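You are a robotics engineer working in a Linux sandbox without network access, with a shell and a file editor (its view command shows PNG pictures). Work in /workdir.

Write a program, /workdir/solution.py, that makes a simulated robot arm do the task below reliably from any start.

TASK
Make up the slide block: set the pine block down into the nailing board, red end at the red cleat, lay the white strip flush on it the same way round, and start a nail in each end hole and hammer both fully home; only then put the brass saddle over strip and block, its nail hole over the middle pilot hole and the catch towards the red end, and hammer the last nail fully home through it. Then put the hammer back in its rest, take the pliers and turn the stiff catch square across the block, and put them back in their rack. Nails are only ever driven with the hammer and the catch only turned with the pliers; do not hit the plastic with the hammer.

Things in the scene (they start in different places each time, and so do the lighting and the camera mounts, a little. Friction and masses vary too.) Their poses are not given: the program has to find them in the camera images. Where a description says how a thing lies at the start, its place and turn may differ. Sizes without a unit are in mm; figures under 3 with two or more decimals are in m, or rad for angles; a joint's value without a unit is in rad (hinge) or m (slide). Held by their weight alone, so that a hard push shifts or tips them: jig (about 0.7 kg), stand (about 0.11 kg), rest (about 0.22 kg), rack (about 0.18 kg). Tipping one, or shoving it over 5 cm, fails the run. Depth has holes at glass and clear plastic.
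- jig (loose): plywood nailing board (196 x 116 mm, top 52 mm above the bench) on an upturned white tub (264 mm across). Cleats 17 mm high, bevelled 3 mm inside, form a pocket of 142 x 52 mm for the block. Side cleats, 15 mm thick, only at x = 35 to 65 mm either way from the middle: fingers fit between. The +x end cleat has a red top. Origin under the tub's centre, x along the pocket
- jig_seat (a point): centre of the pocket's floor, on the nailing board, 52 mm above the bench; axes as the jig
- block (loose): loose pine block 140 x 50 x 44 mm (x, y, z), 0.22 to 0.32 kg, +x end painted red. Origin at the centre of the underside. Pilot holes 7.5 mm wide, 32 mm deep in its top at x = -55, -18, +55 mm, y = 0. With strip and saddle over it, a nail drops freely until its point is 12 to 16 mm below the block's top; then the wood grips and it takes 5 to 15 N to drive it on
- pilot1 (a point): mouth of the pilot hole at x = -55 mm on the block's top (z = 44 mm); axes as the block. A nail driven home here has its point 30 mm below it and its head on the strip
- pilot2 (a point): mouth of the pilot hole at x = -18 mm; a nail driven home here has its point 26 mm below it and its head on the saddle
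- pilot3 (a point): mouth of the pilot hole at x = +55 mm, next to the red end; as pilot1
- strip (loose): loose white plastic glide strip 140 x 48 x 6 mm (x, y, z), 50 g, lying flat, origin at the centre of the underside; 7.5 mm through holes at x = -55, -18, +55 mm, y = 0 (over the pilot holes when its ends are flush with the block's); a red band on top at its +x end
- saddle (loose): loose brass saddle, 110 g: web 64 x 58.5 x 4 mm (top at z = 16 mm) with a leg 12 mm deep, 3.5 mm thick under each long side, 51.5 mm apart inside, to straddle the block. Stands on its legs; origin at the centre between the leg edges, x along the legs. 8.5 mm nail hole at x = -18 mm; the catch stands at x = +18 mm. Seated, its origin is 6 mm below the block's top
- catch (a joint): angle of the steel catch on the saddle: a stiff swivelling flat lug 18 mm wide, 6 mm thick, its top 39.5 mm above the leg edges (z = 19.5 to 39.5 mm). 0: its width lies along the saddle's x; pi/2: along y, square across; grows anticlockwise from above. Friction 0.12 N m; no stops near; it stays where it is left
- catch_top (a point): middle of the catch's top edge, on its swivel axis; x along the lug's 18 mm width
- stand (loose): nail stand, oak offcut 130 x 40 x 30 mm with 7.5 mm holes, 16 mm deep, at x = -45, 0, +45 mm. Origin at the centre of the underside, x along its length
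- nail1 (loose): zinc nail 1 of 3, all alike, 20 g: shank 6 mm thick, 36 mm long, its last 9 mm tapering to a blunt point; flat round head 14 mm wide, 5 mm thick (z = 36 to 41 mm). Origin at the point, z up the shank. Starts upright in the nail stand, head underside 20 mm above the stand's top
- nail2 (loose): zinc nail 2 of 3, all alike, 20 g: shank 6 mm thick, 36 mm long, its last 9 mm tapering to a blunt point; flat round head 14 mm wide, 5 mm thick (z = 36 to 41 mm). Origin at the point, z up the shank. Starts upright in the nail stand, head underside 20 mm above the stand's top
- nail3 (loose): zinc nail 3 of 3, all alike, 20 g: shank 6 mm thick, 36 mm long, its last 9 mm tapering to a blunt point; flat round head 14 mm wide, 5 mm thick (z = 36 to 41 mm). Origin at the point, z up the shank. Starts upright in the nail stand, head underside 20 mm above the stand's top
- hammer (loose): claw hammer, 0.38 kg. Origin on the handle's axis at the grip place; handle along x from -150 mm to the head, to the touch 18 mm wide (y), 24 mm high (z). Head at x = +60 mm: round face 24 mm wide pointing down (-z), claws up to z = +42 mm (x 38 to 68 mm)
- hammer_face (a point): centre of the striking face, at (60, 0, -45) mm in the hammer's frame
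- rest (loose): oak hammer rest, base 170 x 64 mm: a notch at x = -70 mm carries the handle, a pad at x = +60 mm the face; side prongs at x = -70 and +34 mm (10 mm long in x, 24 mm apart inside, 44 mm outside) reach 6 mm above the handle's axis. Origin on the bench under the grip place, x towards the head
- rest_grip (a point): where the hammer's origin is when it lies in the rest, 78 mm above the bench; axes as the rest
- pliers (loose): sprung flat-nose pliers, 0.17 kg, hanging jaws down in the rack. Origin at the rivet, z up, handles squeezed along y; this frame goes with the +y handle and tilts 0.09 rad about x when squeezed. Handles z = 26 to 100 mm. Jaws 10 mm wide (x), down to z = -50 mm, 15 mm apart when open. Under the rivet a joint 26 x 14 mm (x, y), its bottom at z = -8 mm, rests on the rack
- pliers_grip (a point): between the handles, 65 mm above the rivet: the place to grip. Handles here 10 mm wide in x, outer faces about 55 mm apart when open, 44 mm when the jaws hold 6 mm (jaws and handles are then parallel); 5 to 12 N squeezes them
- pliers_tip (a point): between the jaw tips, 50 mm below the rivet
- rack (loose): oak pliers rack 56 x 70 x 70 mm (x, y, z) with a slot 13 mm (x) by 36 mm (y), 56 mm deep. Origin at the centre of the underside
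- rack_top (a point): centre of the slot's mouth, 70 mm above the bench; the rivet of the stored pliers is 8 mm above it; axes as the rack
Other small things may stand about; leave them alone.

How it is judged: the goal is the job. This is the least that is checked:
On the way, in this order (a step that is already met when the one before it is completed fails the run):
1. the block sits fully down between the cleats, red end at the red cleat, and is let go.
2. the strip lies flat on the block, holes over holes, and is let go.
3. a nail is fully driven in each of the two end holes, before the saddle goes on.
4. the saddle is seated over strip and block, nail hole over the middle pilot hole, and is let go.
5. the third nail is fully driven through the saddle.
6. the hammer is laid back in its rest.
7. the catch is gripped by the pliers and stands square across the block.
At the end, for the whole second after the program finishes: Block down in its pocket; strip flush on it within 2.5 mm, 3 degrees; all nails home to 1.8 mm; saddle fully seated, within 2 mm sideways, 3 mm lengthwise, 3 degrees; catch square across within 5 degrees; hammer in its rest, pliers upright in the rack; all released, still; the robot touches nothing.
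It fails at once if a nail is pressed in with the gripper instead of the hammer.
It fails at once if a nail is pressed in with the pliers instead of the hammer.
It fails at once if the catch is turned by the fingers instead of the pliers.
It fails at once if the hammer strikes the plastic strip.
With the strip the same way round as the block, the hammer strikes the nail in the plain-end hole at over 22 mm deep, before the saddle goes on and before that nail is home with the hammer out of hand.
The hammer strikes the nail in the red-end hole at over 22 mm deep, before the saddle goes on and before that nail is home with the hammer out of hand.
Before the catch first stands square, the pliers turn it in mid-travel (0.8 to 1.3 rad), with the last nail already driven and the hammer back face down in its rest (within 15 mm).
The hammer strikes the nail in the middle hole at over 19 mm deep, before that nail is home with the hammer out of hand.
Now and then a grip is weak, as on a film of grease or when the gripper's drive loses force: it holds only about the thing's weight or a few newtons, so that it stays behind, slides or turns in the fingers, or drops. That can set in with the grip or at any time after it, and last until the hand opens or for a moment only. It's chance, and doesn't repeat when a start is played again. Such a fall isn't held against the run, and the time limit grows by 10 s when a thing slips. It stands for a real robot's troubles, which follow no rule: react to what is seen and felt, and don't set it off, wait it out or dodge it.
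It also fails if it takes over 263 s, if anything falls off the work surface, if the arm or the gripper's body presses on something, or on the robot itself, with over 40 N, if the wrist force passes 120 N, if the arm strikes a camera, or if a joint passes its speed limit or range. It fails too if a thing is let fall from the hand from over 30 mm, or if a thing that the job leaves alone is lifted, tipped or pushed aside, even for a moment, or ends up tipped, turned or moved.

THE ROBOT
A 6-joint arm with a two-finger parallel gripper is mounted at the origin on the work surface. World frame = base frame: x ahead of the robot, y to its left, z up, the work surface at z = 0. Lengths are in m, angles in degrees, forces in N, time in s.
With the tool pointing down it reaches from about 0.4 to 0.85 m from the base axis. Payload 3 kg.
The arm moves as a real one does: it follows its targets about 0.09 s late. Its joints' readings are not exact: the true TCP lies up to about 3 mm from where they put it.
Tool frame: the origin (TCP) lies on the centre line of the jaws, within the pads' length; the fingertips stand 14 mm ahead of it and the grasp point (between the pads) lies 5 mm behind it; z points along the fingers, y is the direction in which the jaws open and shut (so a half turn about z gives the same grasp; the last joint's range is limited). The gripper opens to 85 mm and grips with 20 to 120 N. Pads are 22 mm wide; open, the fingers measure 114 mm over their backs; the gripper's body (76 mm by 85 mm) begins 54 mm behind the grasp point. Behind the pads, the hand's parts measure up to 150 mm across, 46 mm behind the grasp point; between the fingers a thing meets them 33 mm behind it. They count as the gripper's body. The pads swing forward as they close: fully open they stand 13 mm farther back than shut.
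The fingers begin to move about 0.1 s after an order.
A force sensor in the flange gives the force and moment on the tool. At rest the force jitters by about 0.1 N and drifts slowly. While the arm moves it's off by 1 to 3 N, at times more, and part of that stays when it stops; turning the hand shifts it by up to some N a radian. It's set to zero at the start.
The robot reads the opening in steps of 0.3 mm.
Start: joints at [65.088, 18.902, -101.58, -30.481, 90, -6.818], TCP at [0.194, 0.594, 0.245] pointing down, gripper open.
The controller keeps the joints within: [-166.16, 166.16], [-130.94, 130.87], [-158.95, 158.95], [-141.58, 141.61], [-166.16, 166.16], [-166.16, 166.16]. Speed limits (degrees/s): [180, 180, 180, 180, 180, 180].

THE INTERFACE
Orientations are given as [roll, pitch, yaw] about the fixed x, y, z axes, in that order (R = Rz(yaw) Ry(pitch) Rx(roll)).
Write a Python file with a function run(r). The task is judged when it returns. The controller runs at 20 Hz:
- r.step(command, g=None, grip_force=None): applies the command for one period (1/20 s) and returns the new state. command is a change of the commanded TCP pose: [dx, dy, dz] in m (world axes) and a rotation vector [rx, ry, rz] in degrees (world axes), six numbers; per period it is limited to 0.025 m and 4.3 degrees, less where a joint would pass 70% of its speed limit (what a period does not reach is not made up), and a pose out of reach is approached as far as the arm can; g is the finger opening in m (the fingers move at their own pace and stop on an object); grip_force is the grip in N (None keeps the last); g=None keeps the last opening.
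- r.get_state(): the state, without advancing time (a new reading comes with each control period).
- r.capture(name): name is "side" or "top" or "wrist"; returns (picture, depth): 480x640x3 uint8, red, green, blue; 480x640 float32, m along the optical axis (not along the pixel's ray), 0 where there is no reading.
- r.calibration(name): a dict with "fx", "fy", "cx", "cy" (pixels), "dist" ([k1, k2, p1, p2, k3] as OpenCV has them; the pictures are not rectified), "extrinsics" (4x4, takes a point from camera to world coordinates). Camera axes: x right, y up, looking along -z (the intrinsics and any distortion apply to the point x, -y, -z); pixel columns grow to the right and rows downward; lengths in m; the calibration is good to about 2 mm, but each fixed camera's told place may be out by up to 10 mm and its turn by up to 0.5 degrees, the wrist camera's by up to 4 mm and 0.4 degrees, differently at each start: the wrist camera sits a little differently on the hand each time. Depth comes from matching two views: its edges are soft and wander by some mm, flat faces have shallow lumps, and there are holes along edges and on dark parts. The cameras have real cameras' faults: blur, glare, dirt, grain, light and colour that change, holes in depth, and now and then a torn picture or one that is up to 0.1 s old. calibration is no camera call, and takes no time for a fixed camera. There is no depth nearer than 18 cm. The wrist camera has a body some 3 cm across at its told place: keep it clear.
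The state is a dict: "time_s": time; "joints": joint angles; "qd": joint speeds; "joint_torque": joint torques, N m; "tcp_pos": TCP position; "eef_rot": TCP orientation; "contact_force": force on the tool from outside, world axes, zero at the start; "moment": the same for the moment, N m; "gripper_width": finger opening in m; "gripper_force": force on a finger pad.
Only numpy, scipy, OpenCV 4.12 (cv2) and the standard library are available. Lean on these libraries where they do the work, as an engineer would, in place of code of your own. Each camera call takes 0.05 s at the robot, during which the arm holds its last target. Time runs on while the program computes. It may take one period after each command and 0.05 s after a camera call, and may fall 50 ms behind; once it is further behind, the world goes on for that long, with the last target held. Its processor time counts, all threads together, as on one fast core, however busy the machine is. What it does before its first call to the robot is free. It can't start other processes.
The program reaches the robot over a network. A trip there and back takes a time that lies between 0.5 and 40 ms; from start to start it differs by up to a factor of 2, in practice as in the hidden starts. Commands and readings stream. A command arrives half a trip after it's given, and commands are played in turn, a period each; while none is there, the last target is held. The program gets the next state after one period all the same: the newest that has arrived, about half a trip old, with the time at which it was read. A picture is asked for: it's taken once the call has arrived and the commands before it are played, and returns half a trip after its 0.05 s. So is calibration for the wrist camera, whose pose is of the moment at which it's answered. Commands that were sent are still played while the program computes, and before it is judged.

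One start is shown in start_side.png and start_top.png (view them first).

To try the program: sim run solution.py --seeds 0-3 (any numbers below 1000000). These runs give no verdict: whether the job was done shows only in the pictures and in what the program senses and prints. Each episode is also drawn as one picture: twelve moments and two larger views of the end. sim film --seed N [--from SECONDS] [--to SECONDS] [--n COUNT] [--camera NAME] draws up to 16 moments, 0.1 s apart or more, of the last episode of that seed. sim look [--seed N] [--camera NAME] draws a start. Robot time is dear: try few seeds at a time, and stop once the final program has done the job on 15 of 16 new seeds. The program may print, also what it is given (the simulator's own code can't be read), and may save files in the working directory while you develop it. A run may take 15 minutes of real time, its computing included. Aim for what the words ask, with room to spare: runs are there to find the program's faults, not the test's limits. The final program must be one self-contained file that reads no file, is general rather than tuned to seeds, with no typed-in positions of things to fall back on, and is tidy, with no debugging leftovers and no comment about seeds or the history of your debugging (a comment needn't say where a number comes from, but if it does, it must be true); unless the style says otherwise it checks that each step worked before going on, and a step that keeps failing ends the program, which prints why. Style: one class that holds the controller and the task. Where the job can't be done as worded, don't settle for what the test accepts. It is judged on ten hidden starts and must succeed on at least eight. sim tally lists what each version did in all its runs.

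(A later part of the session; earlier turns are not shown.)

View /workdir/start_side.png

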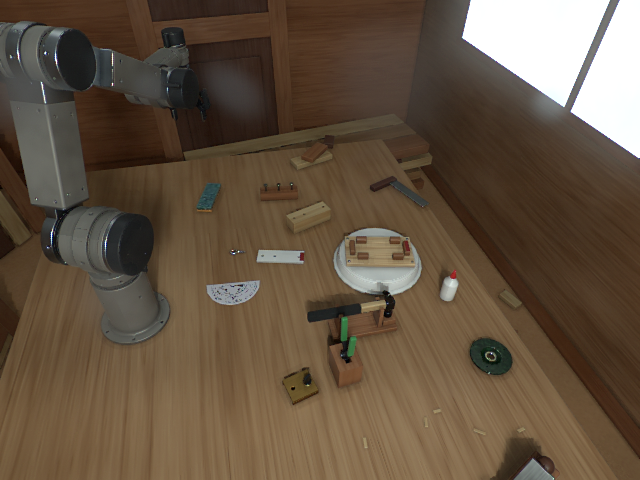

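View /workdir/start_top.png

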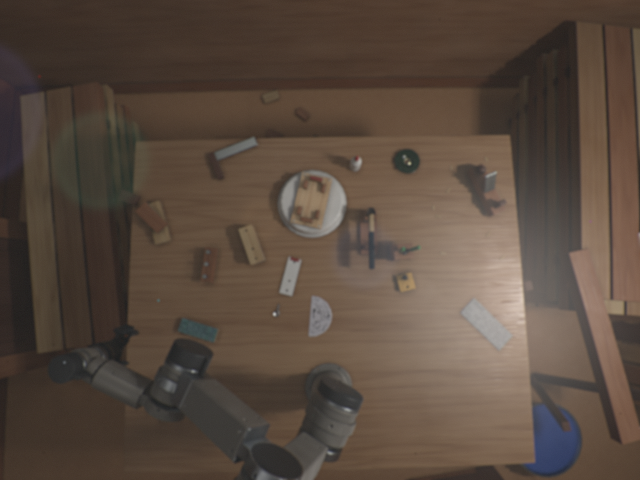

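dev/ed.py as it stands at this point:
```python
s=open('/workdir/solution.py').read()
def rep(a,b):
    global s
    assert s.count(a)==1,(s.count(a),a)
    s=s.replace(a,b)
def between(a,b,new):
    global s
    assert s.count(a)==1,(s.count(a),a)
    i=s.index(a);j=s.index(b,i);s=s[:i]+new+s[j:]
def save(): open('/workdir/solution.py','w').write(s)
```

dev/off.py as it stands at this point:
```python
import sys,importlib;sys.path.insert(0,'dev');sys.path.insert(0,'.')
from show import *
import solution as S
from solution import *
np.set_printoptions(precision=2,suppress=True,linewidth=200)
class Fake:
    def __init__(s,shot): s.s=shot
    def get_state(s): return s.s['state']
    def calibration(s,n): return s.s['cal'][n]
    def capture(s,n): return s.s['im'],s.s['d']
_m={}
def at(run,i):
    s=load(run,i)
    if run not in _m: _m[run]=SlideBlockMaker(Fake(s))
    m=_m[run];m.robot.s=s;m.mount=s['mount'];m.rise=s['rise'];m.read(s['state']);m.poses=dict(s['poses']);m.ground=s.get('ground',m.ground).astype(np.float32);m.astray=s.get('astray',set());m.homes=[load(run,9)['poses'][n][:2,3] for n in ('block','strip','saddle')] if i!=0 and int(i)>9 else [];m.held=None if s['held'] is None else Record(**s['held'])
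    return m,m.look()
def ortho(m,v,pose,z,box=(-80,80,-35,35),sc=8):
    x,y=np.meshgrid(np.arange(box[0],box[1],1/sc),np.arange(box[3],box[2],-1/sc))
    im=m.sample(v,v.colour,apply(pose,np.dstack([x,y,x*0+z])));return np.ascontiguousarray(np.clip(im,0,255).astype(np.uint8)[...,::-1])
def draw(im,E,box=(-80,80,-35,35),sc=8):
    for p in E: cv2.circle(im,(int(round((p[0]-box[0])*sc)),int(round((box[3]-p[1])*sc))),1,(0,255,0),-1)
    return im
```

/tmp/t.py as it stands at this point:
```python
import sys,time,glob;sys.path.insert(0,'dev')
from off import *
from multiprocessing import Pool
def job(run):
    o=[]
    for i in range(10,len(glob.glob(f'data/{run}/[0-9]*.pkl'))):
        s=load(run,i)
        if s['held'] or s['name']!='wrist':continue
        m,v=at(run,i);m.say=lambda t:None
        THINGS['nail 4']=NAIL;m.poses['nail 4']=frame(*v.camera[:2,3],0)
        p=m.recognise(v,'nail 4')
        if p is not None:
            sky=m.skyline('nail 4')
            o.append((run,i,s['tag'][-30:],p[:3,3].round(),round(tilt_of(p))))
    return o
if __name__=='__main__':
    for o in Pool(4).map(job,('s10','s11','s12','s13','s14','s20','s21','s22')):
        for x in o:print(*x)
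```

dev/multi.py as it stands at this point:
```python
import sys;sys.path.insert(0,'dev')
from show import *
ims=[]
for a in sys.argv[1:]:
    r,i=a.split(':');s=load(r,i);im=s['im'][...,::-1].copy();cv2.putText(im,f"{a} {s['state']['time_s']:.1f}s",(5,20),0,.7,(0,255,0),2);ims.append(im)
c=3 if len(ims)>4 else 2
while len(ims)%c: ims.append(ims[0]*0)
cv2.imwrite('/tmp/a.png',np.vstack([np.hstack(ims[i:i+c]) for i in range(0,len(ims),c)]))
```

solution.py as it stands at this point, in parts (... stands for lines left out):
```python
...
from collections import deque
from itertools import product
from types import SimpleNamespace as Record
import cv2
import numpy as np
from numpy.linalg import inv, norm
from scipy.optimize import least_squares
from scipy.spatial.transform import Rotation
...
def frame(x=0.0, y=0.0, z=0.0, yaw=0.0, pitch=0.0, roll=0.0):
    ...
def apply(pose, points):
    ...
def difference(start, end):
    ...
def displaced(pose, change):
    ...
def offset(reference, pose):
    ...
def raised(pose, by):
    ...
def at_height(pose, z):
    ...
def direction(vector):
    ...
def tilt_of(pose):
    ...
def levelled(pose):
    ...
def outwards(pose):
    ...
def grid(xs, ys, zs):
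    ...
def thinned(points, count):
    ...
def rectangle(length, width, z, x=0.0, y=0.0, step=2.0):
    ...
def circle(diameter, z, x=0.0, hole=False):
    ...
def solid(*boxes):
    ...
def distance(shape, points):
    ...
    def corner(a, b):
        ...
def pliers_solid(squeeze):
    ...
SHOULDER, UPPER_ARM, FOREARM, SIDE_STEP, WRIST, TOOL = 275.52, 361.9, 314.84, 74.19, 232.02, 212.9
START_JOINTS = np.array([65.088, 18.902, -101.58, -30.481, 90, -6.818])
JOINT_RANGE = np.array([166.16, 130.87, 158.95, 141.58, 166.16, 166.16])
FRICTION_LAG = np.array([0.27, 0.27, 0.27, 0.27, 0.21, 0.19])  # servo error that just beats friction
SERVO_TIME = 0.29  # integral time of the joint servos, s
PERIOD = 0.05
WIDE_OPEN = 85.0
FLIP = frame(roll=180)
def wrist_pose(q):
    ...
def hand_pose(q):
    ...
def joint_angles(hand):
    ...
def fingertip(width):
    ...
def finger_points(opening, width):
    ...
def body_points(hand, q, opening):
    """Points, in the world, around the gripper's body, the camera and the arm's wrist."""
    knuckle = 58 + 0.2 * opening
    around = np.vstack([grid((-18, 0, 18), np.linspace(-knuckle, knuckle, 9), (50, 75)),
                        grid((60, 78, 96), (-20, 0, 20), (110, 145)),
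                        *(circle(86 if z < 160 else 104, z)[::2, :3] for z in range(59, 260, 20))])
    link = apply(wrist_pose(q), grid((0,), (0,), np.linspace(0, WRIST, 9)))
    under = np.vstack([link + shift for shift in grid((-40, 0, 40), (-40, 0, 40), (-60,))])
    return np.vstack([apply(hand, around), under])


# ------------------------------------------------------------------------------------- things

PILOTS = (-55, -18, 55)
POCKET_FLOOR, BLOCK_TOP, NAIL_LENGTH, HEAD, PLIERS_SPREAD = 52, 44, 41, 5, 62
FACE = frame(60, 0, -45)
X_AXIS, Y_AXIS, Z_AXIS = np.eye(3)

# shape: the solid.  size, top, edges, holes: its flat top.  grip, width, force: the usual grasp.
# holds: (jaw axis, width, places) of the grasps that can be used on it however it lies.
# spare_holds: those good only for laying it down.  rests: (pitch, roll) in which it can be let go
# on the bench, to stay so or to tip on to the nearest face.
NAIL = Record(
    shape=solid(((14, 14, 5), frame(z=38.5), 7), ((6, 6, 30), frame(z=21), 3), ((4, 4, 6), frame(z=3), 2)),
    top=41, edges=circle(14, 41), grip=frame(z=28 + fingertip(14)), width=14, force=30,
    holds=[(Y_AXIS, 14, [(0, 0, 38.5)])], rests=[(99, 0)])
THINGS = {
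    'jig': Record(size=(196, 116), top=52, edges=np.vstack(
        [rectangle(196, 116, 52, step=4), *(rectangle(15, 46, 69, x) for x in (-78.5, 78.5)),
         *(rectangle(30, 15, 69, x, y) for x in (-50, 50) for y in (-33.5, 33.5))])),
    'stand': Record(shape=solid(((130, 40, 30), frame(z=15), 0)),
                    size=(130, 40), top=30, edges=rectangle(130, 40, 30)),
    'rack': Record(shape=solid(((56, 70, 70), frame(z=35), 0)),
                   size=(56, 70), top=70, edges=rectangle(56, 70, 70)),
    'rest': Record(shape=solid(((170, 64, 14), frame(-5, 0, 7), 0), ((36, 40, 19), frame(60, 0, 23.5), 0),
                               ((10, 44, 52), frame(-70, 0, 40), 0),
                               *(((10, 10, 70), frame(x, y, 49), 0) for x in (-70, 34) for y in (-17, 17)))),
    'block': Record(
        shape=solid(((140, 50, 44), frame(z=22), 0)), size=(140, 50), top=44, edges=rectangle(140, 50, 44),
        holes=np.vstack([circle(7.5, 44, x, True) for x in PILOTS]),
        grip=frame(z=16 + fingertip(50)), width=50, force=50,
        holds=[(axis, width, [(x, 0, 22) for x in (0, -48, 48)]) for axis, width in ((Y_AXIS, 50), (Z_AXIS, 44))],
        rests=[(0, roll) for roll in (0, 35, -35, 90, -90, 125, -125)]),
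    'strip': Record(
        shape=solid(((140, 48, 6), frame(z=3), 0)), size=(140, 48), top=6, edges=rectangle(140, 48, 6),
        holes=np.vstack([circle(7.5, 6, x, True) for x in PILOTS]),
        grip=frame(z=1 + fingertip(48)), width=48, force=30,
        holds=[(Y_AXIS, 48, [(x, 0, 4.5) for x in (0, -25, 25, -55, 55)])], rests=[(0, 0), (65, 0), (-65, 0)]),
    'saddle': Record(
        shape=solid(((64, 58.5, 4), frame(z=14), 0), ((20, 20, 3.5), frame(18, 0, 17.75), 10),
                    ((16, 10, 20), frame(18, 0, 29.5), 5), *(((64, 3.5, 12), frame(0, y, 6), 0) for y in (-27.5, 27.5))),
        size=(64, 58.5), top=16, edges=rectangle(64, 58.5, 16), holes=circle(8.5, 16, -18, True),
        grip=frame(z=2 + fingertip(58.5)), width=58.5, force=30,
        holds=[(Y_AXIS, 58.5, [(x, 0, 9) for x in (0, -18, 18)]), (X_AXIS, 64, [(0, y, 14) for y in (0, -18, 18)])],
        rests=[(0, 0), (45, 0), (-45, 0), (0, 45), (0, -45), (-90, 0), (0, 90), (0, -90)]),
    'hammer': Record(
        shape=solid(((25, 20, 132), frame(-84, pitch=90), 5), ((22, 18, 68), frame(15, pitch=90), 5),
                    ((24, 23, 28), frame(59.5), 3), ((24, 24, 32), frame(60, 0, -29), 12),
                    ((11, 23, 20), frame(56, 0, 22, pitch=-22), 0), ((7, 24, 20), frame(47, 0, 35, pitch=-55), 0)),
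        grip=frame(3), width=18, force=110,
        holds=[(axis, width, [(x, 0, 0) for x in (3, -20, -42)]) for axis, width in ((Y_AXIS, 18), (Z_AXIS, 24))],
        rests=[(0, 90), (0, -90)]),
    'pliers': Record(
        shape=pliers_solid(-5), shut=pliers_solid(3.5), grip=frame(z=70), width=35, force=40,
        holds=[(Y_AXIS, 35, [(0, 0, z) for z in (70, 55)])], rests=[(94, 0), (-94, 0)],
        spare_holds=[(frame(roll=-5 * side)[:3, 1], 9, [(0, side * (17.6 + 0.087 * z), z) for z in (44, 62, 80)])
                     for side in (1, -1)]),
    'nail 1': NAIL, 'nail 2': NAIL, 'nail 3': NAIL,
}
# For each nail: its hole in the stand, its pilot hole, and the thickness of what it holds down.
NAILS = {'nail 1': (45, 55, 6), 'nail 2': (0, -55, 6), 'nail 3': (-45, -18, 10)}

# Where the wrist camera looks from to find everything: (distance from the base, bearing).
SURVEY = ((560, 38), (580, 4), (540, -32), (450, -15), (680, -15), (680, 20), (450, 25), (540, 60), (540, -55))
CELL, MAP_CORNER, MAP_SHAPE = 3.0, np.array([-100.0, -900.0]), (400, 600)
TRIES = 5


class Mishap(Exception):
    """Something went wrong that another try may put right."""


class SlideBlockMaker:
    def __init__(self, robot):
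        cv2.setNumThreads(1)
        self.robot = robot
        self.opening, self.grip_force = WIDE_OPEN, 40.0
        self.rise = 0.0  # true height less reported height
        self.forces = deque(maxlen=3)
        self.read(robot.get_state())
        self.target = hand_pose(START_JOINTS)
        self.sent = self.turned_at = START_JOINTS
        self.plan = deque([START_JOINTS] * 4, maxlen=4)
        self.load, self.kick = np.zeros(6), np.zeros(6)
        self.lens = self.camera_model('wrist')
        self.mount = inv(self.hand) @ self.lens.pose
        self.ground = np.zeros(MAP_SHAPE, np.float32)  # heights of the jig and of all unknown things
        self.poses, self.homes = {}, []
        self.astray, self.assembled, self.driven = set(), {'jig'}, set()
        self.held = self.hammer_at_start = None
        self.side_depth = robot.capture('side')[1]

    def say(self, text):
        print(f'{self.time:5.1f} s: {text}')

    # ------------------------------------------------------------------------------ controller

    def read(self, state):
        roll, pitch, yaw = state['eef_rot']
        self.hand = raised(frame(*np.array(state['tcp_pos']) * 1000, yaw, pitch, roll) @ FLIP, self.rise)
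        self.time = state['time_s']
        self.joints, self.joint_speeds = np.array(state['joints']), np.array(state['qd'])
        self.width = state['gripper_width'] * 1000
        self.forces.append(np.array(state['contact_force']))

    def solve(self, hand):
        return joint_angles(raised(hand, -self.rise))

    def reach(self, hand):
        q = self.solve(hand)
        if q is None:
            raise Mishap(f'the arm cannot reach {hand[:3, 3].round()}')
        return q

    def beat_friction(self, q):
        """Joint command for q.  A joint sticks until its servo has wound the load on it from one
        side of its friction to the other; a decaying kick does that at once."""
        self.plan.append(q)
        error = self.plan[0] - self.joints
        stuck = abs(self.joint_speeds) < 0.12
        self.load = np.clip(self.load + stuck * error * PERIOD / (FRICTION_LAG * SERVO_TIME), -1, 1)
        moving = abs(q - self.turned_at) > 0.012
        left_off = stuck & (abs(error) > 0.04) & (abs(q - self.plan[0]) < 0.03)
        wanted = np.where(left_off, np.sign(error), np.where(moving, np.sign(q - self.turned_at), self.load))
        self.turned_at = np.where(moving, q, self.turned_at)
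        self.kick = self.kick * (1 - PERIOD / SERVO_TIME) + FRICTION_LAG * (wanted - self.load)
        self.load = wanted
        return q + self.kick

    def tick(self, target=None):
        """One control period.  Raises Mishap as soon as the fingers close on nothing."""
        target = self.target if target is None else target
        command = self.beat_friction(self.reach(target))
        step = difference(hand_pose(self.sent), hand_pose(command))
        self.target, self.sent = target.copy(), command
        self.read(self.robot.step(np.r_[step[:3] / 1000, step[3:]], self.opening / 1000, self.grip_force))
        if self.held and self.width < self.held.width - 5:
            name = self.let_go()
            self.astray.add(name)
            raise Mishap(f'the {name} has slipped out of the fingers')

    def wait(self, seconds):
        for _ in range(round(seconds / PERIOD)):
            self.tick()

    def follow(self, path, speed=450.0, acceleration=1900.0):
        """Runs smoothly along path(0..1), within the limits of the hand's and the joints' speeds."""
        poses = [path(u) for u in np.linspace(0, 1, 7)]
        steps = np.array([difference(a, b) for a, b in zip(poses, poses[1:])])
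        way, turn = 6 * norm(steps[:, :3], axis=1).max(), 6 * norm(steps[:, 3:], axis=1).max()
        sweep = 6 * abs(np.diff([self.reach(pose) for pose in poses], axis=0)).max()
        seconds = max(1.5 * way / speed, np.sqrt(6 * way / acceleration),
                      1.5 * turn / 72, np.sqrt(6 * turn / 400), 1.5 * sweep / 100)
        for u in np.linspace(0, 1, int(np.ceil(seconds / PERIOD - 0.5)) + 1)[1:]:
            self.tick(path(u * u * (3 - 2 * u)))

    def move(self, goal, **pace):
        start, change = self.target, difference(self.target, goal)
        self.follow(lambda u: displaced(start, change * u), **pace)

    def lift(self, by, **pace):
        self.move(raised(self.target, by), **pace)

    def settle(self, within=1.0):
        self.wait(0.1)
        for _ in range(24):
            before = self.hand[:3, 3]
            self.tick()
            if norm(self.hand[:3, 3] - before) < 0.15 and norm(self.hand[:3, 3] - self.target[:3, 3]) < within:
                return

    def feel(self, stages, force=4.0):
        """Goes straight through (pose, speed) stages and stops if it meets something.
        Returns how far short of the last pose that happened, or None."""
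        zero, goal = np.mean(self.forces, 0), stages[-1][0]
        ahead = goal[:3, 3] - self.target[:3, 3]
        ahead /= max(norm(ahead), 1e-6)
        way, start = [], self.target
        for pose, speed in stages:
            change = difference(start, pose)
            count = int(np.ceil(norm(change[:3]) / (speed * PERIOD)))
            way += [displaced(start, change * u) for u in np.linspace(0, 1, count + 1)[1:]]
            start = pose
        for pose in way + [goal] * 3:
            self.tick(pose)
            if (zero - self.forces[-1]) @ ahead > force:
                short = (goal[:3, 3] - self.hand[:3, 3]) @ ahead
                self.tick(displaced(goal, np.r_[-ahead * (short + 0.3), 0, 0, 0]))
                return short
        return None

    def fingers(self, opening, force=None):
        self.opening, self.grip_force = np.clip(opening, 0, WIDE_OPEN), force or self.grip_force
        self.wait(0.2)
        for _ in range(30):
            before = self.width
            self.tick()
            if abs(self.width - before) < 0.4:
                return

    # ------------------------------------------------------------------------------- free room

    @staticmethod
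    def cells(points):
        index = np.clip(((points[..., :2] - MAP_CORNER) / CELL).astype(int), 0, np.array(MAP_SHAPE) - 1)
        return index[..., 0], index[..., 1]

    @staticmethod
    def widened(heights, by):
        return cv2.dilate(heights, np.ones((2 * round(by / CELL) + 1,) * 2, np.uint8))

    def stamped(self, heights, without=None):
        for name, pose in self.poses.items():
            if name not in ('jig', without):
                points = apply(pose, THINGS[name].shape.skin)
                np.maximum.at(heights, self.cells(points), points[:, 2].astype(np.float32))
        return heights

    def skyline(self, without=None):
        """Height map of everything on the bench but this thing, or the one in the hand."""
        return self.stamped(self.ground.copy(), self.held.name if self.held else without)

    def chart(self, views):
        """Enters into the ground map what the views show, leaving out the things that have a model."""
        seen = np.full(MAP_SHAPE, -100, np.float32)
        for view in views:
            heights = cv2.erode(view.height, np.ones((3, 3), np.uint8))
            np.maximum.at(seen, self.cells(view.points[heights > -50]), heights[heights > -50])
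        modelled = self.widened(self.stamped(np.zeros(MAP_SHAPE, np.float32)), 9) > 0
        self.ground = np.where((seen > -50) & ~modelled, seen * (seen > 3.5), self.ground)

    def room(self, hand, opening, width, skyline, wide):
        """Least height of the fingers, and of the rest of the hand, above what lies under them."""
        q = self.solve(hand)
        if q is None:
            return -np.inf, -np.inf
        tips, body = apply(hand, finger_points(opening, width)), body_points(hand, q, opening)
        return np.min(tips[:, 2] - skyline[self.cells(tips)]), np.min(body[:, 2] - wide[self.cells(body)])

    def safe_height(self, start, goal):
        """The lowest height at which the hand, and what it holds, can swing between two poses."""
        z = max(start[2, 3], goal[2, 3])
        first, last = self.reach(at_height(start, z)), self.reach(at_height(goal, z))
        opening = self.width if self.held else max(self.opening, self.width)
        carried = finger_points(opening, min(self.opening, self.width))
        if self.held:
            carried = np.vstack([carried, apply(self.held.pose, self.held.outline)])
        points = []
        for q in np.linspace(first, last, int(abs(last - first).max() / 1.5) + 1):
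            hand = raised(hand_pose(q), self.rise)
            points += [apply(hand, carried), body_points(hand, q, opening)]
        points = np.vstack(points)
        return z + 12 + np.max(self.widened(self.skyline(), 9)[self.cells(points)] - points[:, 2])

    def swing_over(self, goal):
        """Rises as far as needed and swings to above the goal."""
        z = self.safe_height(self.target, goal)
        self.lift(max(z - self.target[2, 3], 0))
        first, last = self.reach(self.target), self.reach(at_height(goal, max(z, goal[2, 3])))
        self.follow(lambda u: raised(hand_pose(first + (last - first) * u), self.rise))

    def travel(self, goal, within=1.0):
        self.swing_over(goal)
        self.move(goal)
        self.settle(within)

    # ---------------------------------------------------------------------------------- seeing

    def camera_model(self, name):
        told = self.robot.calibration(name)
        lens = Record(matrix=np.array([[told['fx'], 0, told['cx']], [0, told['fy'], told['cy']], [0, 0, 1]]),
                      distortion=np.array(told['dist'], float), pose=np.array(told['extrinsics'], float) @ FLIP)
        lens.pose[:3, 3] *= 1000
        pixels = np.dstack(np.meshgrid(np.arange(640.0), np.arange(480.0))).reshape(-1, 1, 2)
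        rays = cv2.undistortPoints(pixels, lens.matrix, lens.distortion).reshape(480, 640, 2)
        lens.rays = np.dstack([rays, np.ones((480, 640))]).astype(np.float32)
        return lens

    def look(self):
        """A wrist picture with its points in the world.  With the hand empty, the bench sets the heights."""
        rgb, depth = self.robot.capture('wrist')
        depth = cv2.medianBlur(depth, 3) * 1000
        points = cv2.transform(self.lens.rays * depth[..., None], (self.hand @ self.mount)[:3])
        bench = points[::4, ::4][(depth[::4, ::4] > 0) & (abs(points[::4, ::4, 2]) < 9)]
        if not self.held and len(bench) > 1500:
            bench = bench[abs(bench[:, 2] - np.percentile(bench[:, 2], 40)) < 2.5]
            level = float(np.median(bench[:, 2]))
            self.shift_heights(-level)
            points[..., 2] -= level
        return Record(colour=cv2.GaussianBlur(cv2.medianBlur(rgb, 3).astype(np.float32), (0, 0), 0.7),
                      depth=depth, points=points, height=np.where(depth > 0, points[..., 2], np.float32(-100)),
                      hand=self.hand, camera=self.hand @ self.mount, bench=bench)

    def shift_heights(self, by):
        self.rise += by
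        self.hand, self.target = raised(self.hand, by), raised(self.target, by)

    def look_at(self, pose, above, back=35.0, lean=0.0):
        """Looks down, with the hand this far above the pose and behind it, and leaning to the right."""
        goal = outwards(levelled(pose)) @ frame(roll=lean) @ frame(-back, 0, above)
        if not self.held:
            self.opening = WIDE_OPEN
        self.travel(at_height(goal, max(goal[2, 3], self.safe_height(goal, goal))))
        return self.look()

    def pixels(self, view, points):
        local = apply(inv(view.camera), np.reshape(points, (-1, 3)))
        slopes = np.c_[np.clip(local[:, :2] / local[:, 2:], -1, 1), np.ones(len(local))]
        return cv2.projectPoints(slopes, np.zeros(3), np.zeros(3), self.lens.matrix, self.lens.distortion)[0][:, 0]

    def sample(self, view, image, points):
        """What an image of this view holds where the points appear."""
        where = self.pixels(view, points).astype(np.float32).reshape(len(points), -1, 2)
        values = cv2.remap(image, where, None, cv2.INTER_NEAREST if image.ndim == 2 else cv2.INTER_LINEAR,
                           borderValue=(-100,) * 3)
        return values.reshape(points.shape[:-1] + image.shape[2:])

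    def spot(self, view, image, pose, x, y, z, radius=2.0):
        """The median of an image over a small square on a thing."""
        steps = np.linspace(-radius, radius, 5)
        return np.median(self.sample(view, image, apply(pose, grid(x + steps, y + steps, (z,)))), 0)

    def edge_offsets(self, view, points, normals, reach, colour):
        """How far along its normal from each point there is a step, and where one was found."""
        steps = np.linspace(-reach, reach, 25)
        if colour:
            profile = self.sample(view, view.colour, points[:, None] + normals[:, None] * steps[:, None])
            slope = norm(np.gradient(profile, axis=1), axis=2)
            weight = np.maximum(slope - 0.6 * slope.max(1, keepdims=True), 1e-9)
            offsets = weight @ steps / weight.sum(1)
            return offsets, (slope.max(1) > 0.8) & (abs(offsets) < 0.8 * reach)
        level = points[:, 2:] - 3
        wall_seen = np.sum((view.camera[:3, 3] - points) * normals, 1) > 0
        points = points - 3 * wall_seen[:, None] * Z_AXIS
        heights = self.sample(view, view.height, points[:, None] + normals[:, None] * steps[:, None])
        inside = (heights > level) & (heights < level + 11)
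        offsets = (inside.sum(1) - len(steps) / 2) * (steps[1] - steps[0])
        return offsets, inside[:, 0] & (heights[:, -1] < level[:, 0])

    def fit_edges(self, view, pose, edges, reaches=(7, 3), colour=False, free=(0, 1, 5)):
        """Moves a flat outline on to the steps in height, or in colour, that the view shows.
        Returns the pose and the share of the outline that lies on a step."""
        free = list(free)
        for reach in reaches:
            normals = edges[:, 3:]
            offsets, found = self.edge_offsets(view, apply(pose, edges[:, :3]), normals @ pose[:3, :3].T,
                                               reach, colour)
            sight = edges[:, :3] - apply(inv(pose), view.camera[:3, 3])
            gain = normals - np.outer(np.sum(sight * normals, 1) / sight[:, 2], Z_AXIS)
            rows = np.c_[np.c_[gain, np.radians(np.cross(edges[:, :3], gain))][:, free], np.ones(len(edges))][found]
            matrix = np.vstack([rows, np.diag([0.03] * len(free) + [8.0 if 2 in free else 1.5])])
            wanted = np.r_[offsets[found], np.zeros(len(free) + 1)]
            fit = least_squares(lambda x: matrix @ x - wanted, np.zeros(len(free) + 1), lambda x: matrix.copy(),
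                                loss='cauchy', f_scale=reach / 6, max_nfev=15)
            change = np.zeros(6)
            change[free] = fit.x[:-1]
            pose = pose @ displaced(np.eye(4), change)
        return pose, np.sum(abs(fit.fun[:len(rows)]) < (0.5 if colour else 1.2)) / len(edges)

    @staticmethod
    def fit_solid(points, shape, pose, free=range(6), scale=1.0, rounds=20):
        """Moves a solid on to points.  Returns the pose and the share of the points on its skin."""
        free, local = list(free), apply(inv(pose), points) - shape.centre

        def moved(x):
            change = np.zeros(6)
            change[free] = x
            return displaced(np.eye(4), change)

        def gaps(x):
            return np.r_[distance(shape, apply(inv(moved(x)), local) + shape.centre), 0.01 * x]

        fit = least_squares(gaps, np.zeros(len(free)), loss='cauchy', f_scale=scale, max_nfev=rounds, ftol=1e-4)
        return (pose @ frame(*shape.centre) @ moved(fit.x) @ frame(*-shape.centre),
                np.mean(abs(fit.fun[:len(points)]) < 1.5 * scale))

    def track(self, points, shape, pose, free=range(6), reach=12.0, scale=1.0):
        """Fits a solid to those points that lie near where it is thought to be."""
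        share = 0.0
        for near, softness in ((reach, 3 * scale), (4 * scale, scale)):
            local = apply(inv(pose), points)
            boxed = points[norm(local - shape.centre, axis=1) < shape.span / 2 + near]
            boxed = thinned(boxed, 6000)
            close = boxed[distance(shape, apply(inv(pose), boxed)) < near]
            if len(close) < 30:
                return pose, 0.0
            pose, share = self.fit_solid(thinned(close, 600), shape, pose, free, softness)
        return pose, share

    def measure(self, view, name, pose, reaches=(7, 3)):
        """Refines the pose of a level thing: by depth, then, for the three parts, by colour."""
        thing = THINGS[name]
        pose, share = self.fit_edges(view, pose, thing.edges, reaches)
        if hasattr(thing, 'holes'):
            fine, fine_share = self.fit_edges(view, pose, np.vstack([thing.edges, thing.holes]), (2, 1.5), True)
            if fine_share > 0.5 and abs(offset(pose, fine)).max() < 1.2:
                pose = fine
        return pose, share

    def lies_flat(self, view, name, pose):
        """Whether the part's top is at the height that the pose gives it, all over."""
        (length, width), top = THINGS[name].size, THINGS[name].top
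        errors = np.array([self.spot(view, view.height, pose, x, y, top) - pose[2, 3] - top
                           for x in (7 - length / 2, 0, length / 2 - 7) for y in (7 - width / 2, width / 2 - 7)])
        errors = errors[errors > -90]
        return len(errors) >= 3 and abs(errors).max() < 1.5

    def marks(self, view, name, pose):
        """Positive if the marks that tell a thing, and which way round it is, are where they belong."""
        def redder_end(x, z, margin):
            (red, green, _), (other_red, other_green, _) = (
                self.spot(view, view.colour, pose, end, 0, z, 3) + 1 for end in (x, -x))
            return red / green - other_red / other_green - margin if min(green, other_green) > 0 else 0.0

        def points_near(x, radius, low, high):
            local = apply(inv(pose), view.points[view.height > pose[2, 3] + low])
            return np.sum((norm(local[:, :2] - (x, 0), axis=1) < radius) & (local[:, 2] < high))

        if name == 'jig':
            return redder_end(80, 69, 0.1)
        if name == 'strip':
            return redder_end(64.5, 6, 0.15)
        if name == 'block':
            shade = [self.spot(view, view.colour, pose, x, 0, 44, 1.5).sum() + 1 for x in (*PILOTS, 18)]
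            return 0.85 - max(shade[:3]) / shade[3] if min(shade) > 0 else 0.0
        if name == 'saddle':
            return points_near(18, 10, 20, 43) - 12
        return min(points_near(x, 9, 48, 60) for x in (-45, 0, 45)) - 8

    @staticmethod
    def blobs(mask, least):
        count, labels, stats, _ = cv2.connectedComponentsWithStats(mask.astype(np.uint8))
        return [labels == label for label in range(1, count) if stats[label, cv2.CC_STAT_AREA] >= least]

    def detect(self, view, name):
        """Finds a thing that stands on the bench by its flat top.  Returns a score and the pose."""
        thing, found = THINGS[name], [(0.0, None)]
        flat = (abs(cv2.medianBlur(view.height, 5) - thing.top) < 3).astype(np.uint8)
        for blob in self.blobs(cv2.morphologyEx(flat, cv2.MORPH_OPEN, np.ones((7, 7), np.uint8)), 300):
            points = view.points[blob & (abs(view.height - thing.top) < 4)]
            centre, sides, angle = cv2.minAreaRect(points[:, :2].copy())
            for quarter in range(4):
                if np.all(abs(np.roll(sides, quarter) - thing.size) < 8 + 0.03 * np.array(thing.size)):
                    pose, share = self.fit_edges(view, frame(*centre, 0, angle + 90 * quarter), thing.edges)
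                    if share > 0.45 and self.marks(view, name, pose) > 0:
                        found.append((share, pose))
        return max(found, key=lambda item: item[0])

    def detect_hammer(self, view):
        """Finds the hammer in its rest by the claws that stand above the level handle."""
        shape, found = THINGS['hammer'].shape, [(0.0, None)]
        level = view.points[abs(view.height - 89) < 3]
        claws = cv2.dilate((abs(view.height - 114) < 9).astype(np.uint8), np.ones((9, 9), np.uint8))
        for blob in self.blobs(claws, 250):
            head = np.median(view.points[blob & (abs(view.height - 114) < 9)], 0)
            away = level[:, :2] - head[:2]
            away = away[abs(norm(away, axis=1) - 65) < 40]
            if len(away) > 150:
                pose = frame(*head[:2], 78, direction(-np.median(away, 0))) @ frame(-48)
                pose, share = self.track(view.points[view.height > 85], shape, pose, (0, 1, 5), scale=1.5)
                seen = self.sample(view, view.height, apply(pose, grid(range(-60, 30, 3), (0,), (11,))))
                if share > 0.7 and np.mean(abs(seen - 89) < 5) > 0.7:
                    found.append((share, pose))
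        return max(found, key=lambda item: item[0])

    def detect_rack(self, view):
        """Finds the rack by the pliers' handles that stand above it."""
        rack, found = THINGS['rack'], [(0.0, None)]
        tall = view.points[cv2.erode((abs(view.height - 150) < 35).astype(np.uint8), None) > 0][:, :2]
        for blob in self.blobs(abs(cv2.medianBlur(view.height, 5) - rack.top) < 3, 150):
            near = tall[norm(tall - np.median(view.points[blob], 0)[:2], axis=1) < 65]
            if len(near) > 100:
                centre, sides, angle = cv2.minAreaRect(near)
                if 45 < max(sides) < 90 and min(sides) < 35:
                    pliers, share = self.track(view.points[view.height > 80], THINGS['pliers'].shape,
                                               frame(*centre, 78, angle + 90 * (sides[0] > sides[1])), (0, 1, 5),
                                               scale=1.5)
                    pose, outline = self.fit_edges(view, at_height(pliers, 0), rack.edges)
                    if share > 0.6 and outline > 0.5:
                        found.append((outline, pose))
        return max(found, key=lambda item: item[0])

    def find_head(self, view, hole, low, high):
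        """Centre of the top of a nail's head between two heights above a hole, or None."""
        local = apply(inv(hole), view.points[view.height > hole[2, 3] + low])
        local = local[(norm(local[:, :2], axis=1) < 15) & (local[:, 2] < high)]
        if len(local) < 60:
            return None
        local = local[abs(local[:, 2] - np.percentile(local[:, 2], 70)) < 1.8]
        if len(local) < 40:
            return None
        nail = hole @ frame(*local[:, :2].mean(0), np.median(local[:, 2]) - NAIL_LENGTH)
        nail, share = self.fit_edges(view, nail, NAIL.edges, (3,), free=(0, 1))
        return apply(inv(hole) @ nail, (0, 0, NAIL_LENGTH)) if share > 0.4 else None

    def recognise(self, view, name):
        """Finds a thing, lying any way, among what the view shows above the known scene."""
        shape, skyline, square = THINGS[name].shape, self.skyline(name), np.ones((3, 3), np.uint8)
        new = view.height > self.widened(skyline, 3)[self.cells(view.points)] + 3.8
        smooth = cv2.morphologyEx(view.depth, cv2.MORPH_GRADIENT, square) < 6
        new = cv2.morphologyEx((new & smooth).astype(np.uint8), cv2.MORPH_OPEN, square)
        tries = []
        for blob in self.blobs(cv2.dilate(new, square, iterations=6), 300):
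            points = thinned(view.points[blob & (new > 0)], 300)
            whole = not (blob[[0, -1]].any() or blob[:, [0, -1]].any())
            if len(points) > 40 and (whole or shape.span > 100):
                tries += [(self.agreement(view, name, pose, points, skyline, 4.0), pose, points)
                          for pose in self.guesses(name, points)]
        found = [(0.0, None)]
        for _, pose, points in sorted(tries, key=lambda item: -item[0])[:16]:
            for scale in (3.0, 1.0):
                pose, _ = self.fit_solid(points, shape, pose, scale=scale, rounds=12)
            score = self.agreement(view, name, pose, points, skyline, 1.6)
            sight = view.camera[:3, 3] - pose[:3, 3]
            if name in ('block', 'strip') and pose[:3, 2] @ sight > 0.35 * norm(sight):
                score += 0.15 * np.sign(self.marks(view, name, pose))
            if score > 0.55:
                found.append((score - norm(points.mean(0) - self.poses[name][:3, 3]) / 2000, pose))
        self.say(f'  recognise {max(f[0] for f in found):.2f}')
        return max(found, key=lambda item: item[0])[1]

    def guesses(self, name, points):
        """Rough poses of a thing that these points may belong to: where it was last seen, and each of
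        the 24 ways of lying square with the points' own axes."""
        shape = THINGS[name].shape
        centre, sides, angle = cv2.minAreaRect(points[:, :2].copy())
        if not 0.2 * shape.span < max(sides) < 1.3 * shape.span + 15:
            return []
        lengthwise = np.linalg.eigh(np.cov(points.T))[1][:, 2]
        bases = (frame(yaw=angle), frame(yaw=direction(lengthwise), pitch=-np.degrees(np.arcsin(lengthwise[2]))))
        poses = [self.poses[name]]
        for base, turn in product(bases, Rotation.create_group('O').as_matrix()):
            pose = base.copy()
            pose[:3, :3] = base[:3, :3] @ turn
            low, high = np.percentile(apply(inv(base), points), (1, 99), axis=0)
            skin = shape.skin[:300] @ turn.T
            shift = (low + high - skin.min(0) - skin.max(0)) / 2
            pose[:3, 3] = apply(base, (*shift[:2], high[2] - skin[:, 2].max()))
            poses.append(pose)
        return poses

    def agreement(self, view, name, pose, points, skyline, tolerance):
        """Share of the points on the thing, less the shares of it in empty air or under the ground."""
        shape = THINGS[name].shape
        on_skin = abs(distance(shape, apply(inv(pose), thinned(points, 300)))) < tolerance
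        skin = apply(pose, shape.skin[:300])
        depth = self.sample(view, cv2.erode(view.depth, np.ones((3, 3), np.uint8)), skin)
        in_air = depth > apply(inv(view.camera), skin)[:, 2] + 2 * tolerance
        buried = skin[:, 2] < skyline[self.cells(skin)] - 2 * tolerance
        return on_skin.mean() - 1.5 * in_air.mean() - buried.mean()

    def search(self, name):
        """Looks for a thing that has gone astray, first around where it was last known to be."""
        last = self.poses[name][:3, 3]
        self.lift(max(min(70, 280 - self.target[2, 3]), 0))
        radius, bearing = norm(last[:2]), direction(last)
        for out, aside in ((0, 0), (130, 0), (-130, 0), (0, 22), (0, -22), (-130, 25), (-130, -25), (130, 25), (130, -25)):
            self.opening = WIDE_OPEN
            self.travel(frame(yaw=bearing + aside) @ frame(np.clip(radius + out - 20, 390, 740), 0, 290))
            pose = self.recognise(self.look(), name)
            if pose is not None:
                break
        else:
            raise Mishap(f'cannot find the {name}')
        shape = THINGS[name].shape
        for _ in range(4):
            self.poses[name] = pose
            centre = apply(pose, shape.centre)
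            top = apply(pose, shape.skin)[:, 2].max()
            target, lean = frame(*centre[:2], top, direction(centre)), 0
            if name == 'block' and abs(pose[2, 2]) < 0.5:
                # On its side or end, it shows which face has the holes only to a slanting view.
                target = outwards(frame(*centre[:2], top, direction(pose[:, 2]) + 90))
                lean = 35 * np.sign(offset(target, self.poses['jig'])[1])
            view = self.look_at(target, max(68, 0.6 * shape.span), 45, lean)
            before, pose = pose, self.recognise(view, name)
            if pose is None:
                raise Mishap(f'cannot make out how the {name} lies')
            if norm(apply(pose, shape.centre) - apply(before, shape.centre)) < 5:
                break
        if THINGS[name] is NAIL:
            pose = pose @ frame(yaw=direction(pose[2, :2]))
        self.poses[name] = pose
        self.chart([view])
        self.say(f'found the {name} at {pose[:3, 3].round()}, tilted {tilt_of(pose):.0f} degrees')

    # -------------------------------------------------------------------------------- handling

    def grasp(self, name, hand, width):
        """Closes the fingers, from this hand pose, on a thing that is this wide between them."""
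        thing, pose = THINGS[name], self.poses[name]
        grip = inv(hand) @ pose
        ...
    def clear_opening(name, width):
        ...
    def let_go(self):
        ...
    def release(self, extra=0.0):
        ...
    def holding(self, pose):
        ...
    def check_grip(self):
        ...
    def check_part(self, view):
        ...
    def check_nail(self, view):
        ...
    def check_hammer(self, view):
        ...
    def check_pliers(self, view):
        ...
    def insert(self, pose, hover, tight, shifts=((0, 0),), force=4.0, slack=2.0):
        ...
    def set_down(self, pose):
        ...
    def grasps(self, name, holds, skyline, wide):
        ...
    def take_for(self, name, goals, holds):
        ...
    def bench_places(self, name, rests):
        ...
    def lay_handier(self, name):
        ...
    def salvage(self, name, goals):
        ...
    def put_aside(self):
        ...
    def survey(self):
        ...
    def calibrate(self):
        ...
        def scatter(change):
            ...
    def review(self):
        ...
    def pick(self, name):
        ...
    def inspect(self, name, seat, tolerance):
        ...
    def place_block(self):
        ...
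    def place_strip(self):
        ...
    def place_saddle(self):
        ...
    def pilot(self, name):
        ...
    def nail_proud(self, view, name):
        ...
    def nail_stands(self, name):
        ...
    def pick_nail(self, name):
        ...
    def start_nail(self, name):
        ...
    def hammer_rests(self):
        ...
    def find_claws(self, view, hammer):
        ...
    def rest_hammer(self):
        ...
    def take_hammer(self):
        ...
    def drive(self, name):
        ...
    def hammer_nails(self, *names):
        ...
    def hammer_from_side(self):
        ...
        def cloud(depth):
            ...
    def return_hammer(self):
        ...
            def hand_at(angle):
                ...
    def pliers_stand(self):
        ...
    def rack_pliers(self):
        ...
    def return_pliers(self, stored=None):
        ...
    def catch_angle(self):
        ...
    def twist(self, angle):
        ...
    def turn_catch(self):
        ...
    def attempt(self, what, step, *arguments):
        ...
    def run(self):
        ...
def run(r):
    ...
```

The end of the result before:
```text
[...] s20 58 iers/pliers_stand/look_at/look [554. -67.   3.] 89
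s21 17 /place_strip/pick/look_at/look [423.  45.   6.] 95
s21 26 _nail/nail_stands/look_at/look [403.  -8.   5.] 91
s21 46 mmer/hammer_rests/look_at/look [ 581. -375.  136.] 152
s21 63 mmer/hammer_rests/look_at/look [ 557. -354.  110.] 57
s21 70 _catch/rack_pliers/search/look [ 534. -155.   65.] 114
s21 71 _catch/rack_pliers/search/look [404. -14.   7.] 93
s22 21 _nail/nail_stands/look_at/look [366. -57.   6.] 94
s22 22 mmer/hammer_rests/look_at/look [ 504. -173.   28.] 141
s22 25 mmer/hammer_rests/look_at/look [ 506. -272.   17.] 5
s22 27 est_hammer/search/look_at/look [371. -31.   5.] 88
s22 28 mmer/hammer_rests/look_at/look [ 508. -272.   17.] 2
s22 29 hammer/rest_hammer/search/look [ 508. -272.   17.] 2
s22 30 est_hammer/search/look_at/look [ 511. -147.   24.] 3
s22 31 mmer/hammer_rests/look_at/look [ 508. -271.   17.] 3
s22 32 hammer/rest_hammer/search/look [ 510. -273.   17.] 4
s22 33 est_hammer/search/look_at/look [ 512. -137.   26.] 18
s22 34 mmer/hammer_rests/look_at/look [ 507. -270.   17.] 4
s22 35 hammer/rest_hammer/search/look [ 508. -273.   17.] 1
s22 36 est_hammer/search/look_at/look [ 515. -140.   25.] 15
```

```bash
cd /workdir && python3 - <<'E'
import sys;sys.path.insert(0,'dev')
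from ed import *
rep('''            heights = cv2.erode(view.height, np.ones((3, 3), np.uint8))
            np.maximum.at(seen, self.cells(view.points[heights > -50]), heights[heights > -50])
''','''            sound = self.sound(view)
            np.maximum.at(seen, self.cells(view.points[sound]), view.height[sound])
''')
rep('''    def chart(self, views):''','''    @staticmethod
    def sound(view):
        """Where the depth is not smeared across an edge."""
        return (view.depth > 0) & (cv2.morphologyEx(view.depth, cv2.MORPH_GRADIENT, SQUARE) < 0.027 * view.depth)

    def chart(self, views):''')
rep("TRIES = 5\n","SQUARE = np.ones((3, 3), np.uint8)\nTRIES = 5\n")
rep("shape, skyline, square = THINGS[name].shape, self.skyline(name), np.ones((3, 3), np.uint8)","shape, skyline = THINGS[name].shape, self.skyline(name)")
rep('''        smooth = cv2.morphologyEx(view.depth, cv2.MORPH_GRADIENT, square) < 6
        new = cv2.morphologyEx((new & smooth).astype(np.uint8), cv2.MORPH_OPEN, square)
''','''        new = cv2.morphologyEx((new & self.sound(view)).astype(np.uint8), cv2.MORPH_OPEN, SQUARE)
''')
rep("cv2.dilate(new, square, iterations=6)","cv2.dilate(new, SQUARE, iterations=6)")
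rep("cv2.erode(view.depth, np.ones((3, 3), np.uint8))","cv2.erode(view.depth, SQUARE)")
between("    def search(self, name):","    # -------------------------------------------------------------------------------- handling",'''    def search(self, name):
        """Looks for a thing that has gone astray, first around where it was last known to be."""
        last = self.poses[name]
        self.opening = WIDE_OPEN
        for out, aside in SEARCH:
            radius = np.clip(norm(last[:2, 3]) + out - 20, 390, 740)
            self.travel(frame(yaw=direction(last[:, 3]) + aside) @ frame(radius, 0, 290), 2.0)
            pose = self.recognise(self.look(), name)
            if pose is not None and self.examine(name, pose):
                return self.say(f'found the {name}, tilted {tilt_of(self.poses[name]):.0f} degrees')
            self.poses[name] = last
        raise Mishap(f'cannot find the {name}')

    def examine(self, name, pose):
        """Measures a thing from close by, until it lies still; returns False if it was something else."""
        shape = THINGS[name].shape
        for _ in range(4):
            self.poses[name], centre = pose, apply(pose, shape.centre)
            target, lean = frame(*centre[:2], apply(pose, shape.skin)[:, 2].max(), direction(centre)), 0
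            if name == 'block' and abs(pose[2, 2]) < 0.5:
                # On its side, it shows which face has the holes only to a slanting view.
                target = outwards(frame(*target[:3, 3], direction(pose[:, 2]) + 90))
                lean = 35 * np.sign(offset(target, self.poses['jig'])[1])
            view = self.look_at(target, max(68, 0.6 * shape.span), 45, lean)
            pose = self.recognise(view, name)
            if pose is None:
                return False
            if norm(apply(pose, shape.centre) - centre) < 6:
                break
        self.poses[name] = pose @ frame(yaw=direction(pose[2, :2])) if name in NAILS else pose
        self.say(f'  at {pose[:3, 3].round()}')
        self.chart([view])
        return True

''')
rep("CELL, MAP_CORNER,","# Where it looks for a fallen thing: (distance, bearing) from where that was last known to be.\nSEARCH = ((0, 0), (130, 0), (-130, 0), (0, 22), (0, -22), (-130, 25), (-130, -25), (130, 25), (130, -25))\nCELL, MAP_CORNER,")
save()
E
cat > /tmp/t.py <<'E'
import sys,time,glob;sys.path.insert(0,'dev')
from off import *
from multiprocessing import Pool
def job(run):
    o=[];V=[];G=None
    for i in range(len(glob.glob(f'data/{run}/[0-9]*.pkl'))):
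        s=load(run,i)
        if s['held'] or s['name']!='wrist':continue
        m,v=at(run,i);msg=[];m.say=msg.append
        if 'survey' in s['tag']: V.append(v);continue
        if G is None: m.ground=m.ground*0;m.chart(V);G=m.ground
        m.ground=G
        if 'place_block/review' in s['tag']: m.chart([v]);G=m.ground
        if i<16 or m.astray: continue
        THINGS['nail 4']=NAIL;m.poses['nail 4']=frame(*v.camera[:2,3],0)
        p=m.recognise(v,'nail 4')
        if p is not None: o.append((run,i,s['tag'][-30:],p[:3,3].round(),round(tilt_of(p)),msg[-1]))
    return o,G
if __name__=='__main__':
    R=Pool(4).map(job,('s10','s11','s12','s13','s14','s20','s21','s22'))
    for o,G in R:
        for x in o:print(*x)
    ims=[cv2.applyColorMap(np.clip(np.sqrt(G[80:360,80:520])*22,0,255).astype(np.uint8),cv2.COLORMAP_TURBO)[::-1,::-1] for o,G in R]
    cv2.imwrite('/tmp/a.png',np.vstack([np.hstack(ims[:4]),np.hstack(ims[4:])]))
E
python3 /tmp/t.py
```

View /tmp/a.png

```text
s10 23 mmer/hammer_rests/look_at/look [ 304. -202.   87.] 91   recognise 0.83
s10 42 ce_saddle/inspect/look_at/look [306. 176.   1.] 86   recognise 0.70
s10 60 catch/catch_angle/look_at/look [313. 176.   1.] 88   recognise 0.59
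s14 19 _nail/nail_stands/look_at/look [ 829. -117.  101.] 164   recognise 0.51
s14 39 place_saddle/pick/look_at/look [ 317. -550.    2.] 91   recognise 0.73
s21 46 mmer/hammer_rests/look_at/look [ 581. -375.  136.] 152   recognise 0.80
s21 63 mmer/hammer_rests/look_at/look [ 557. -354.  110.] 57   recognise 0.62
s22 21 _nail/nail_stands/look_at/look [402. -51.  11.] 3   recognise 0.86
```

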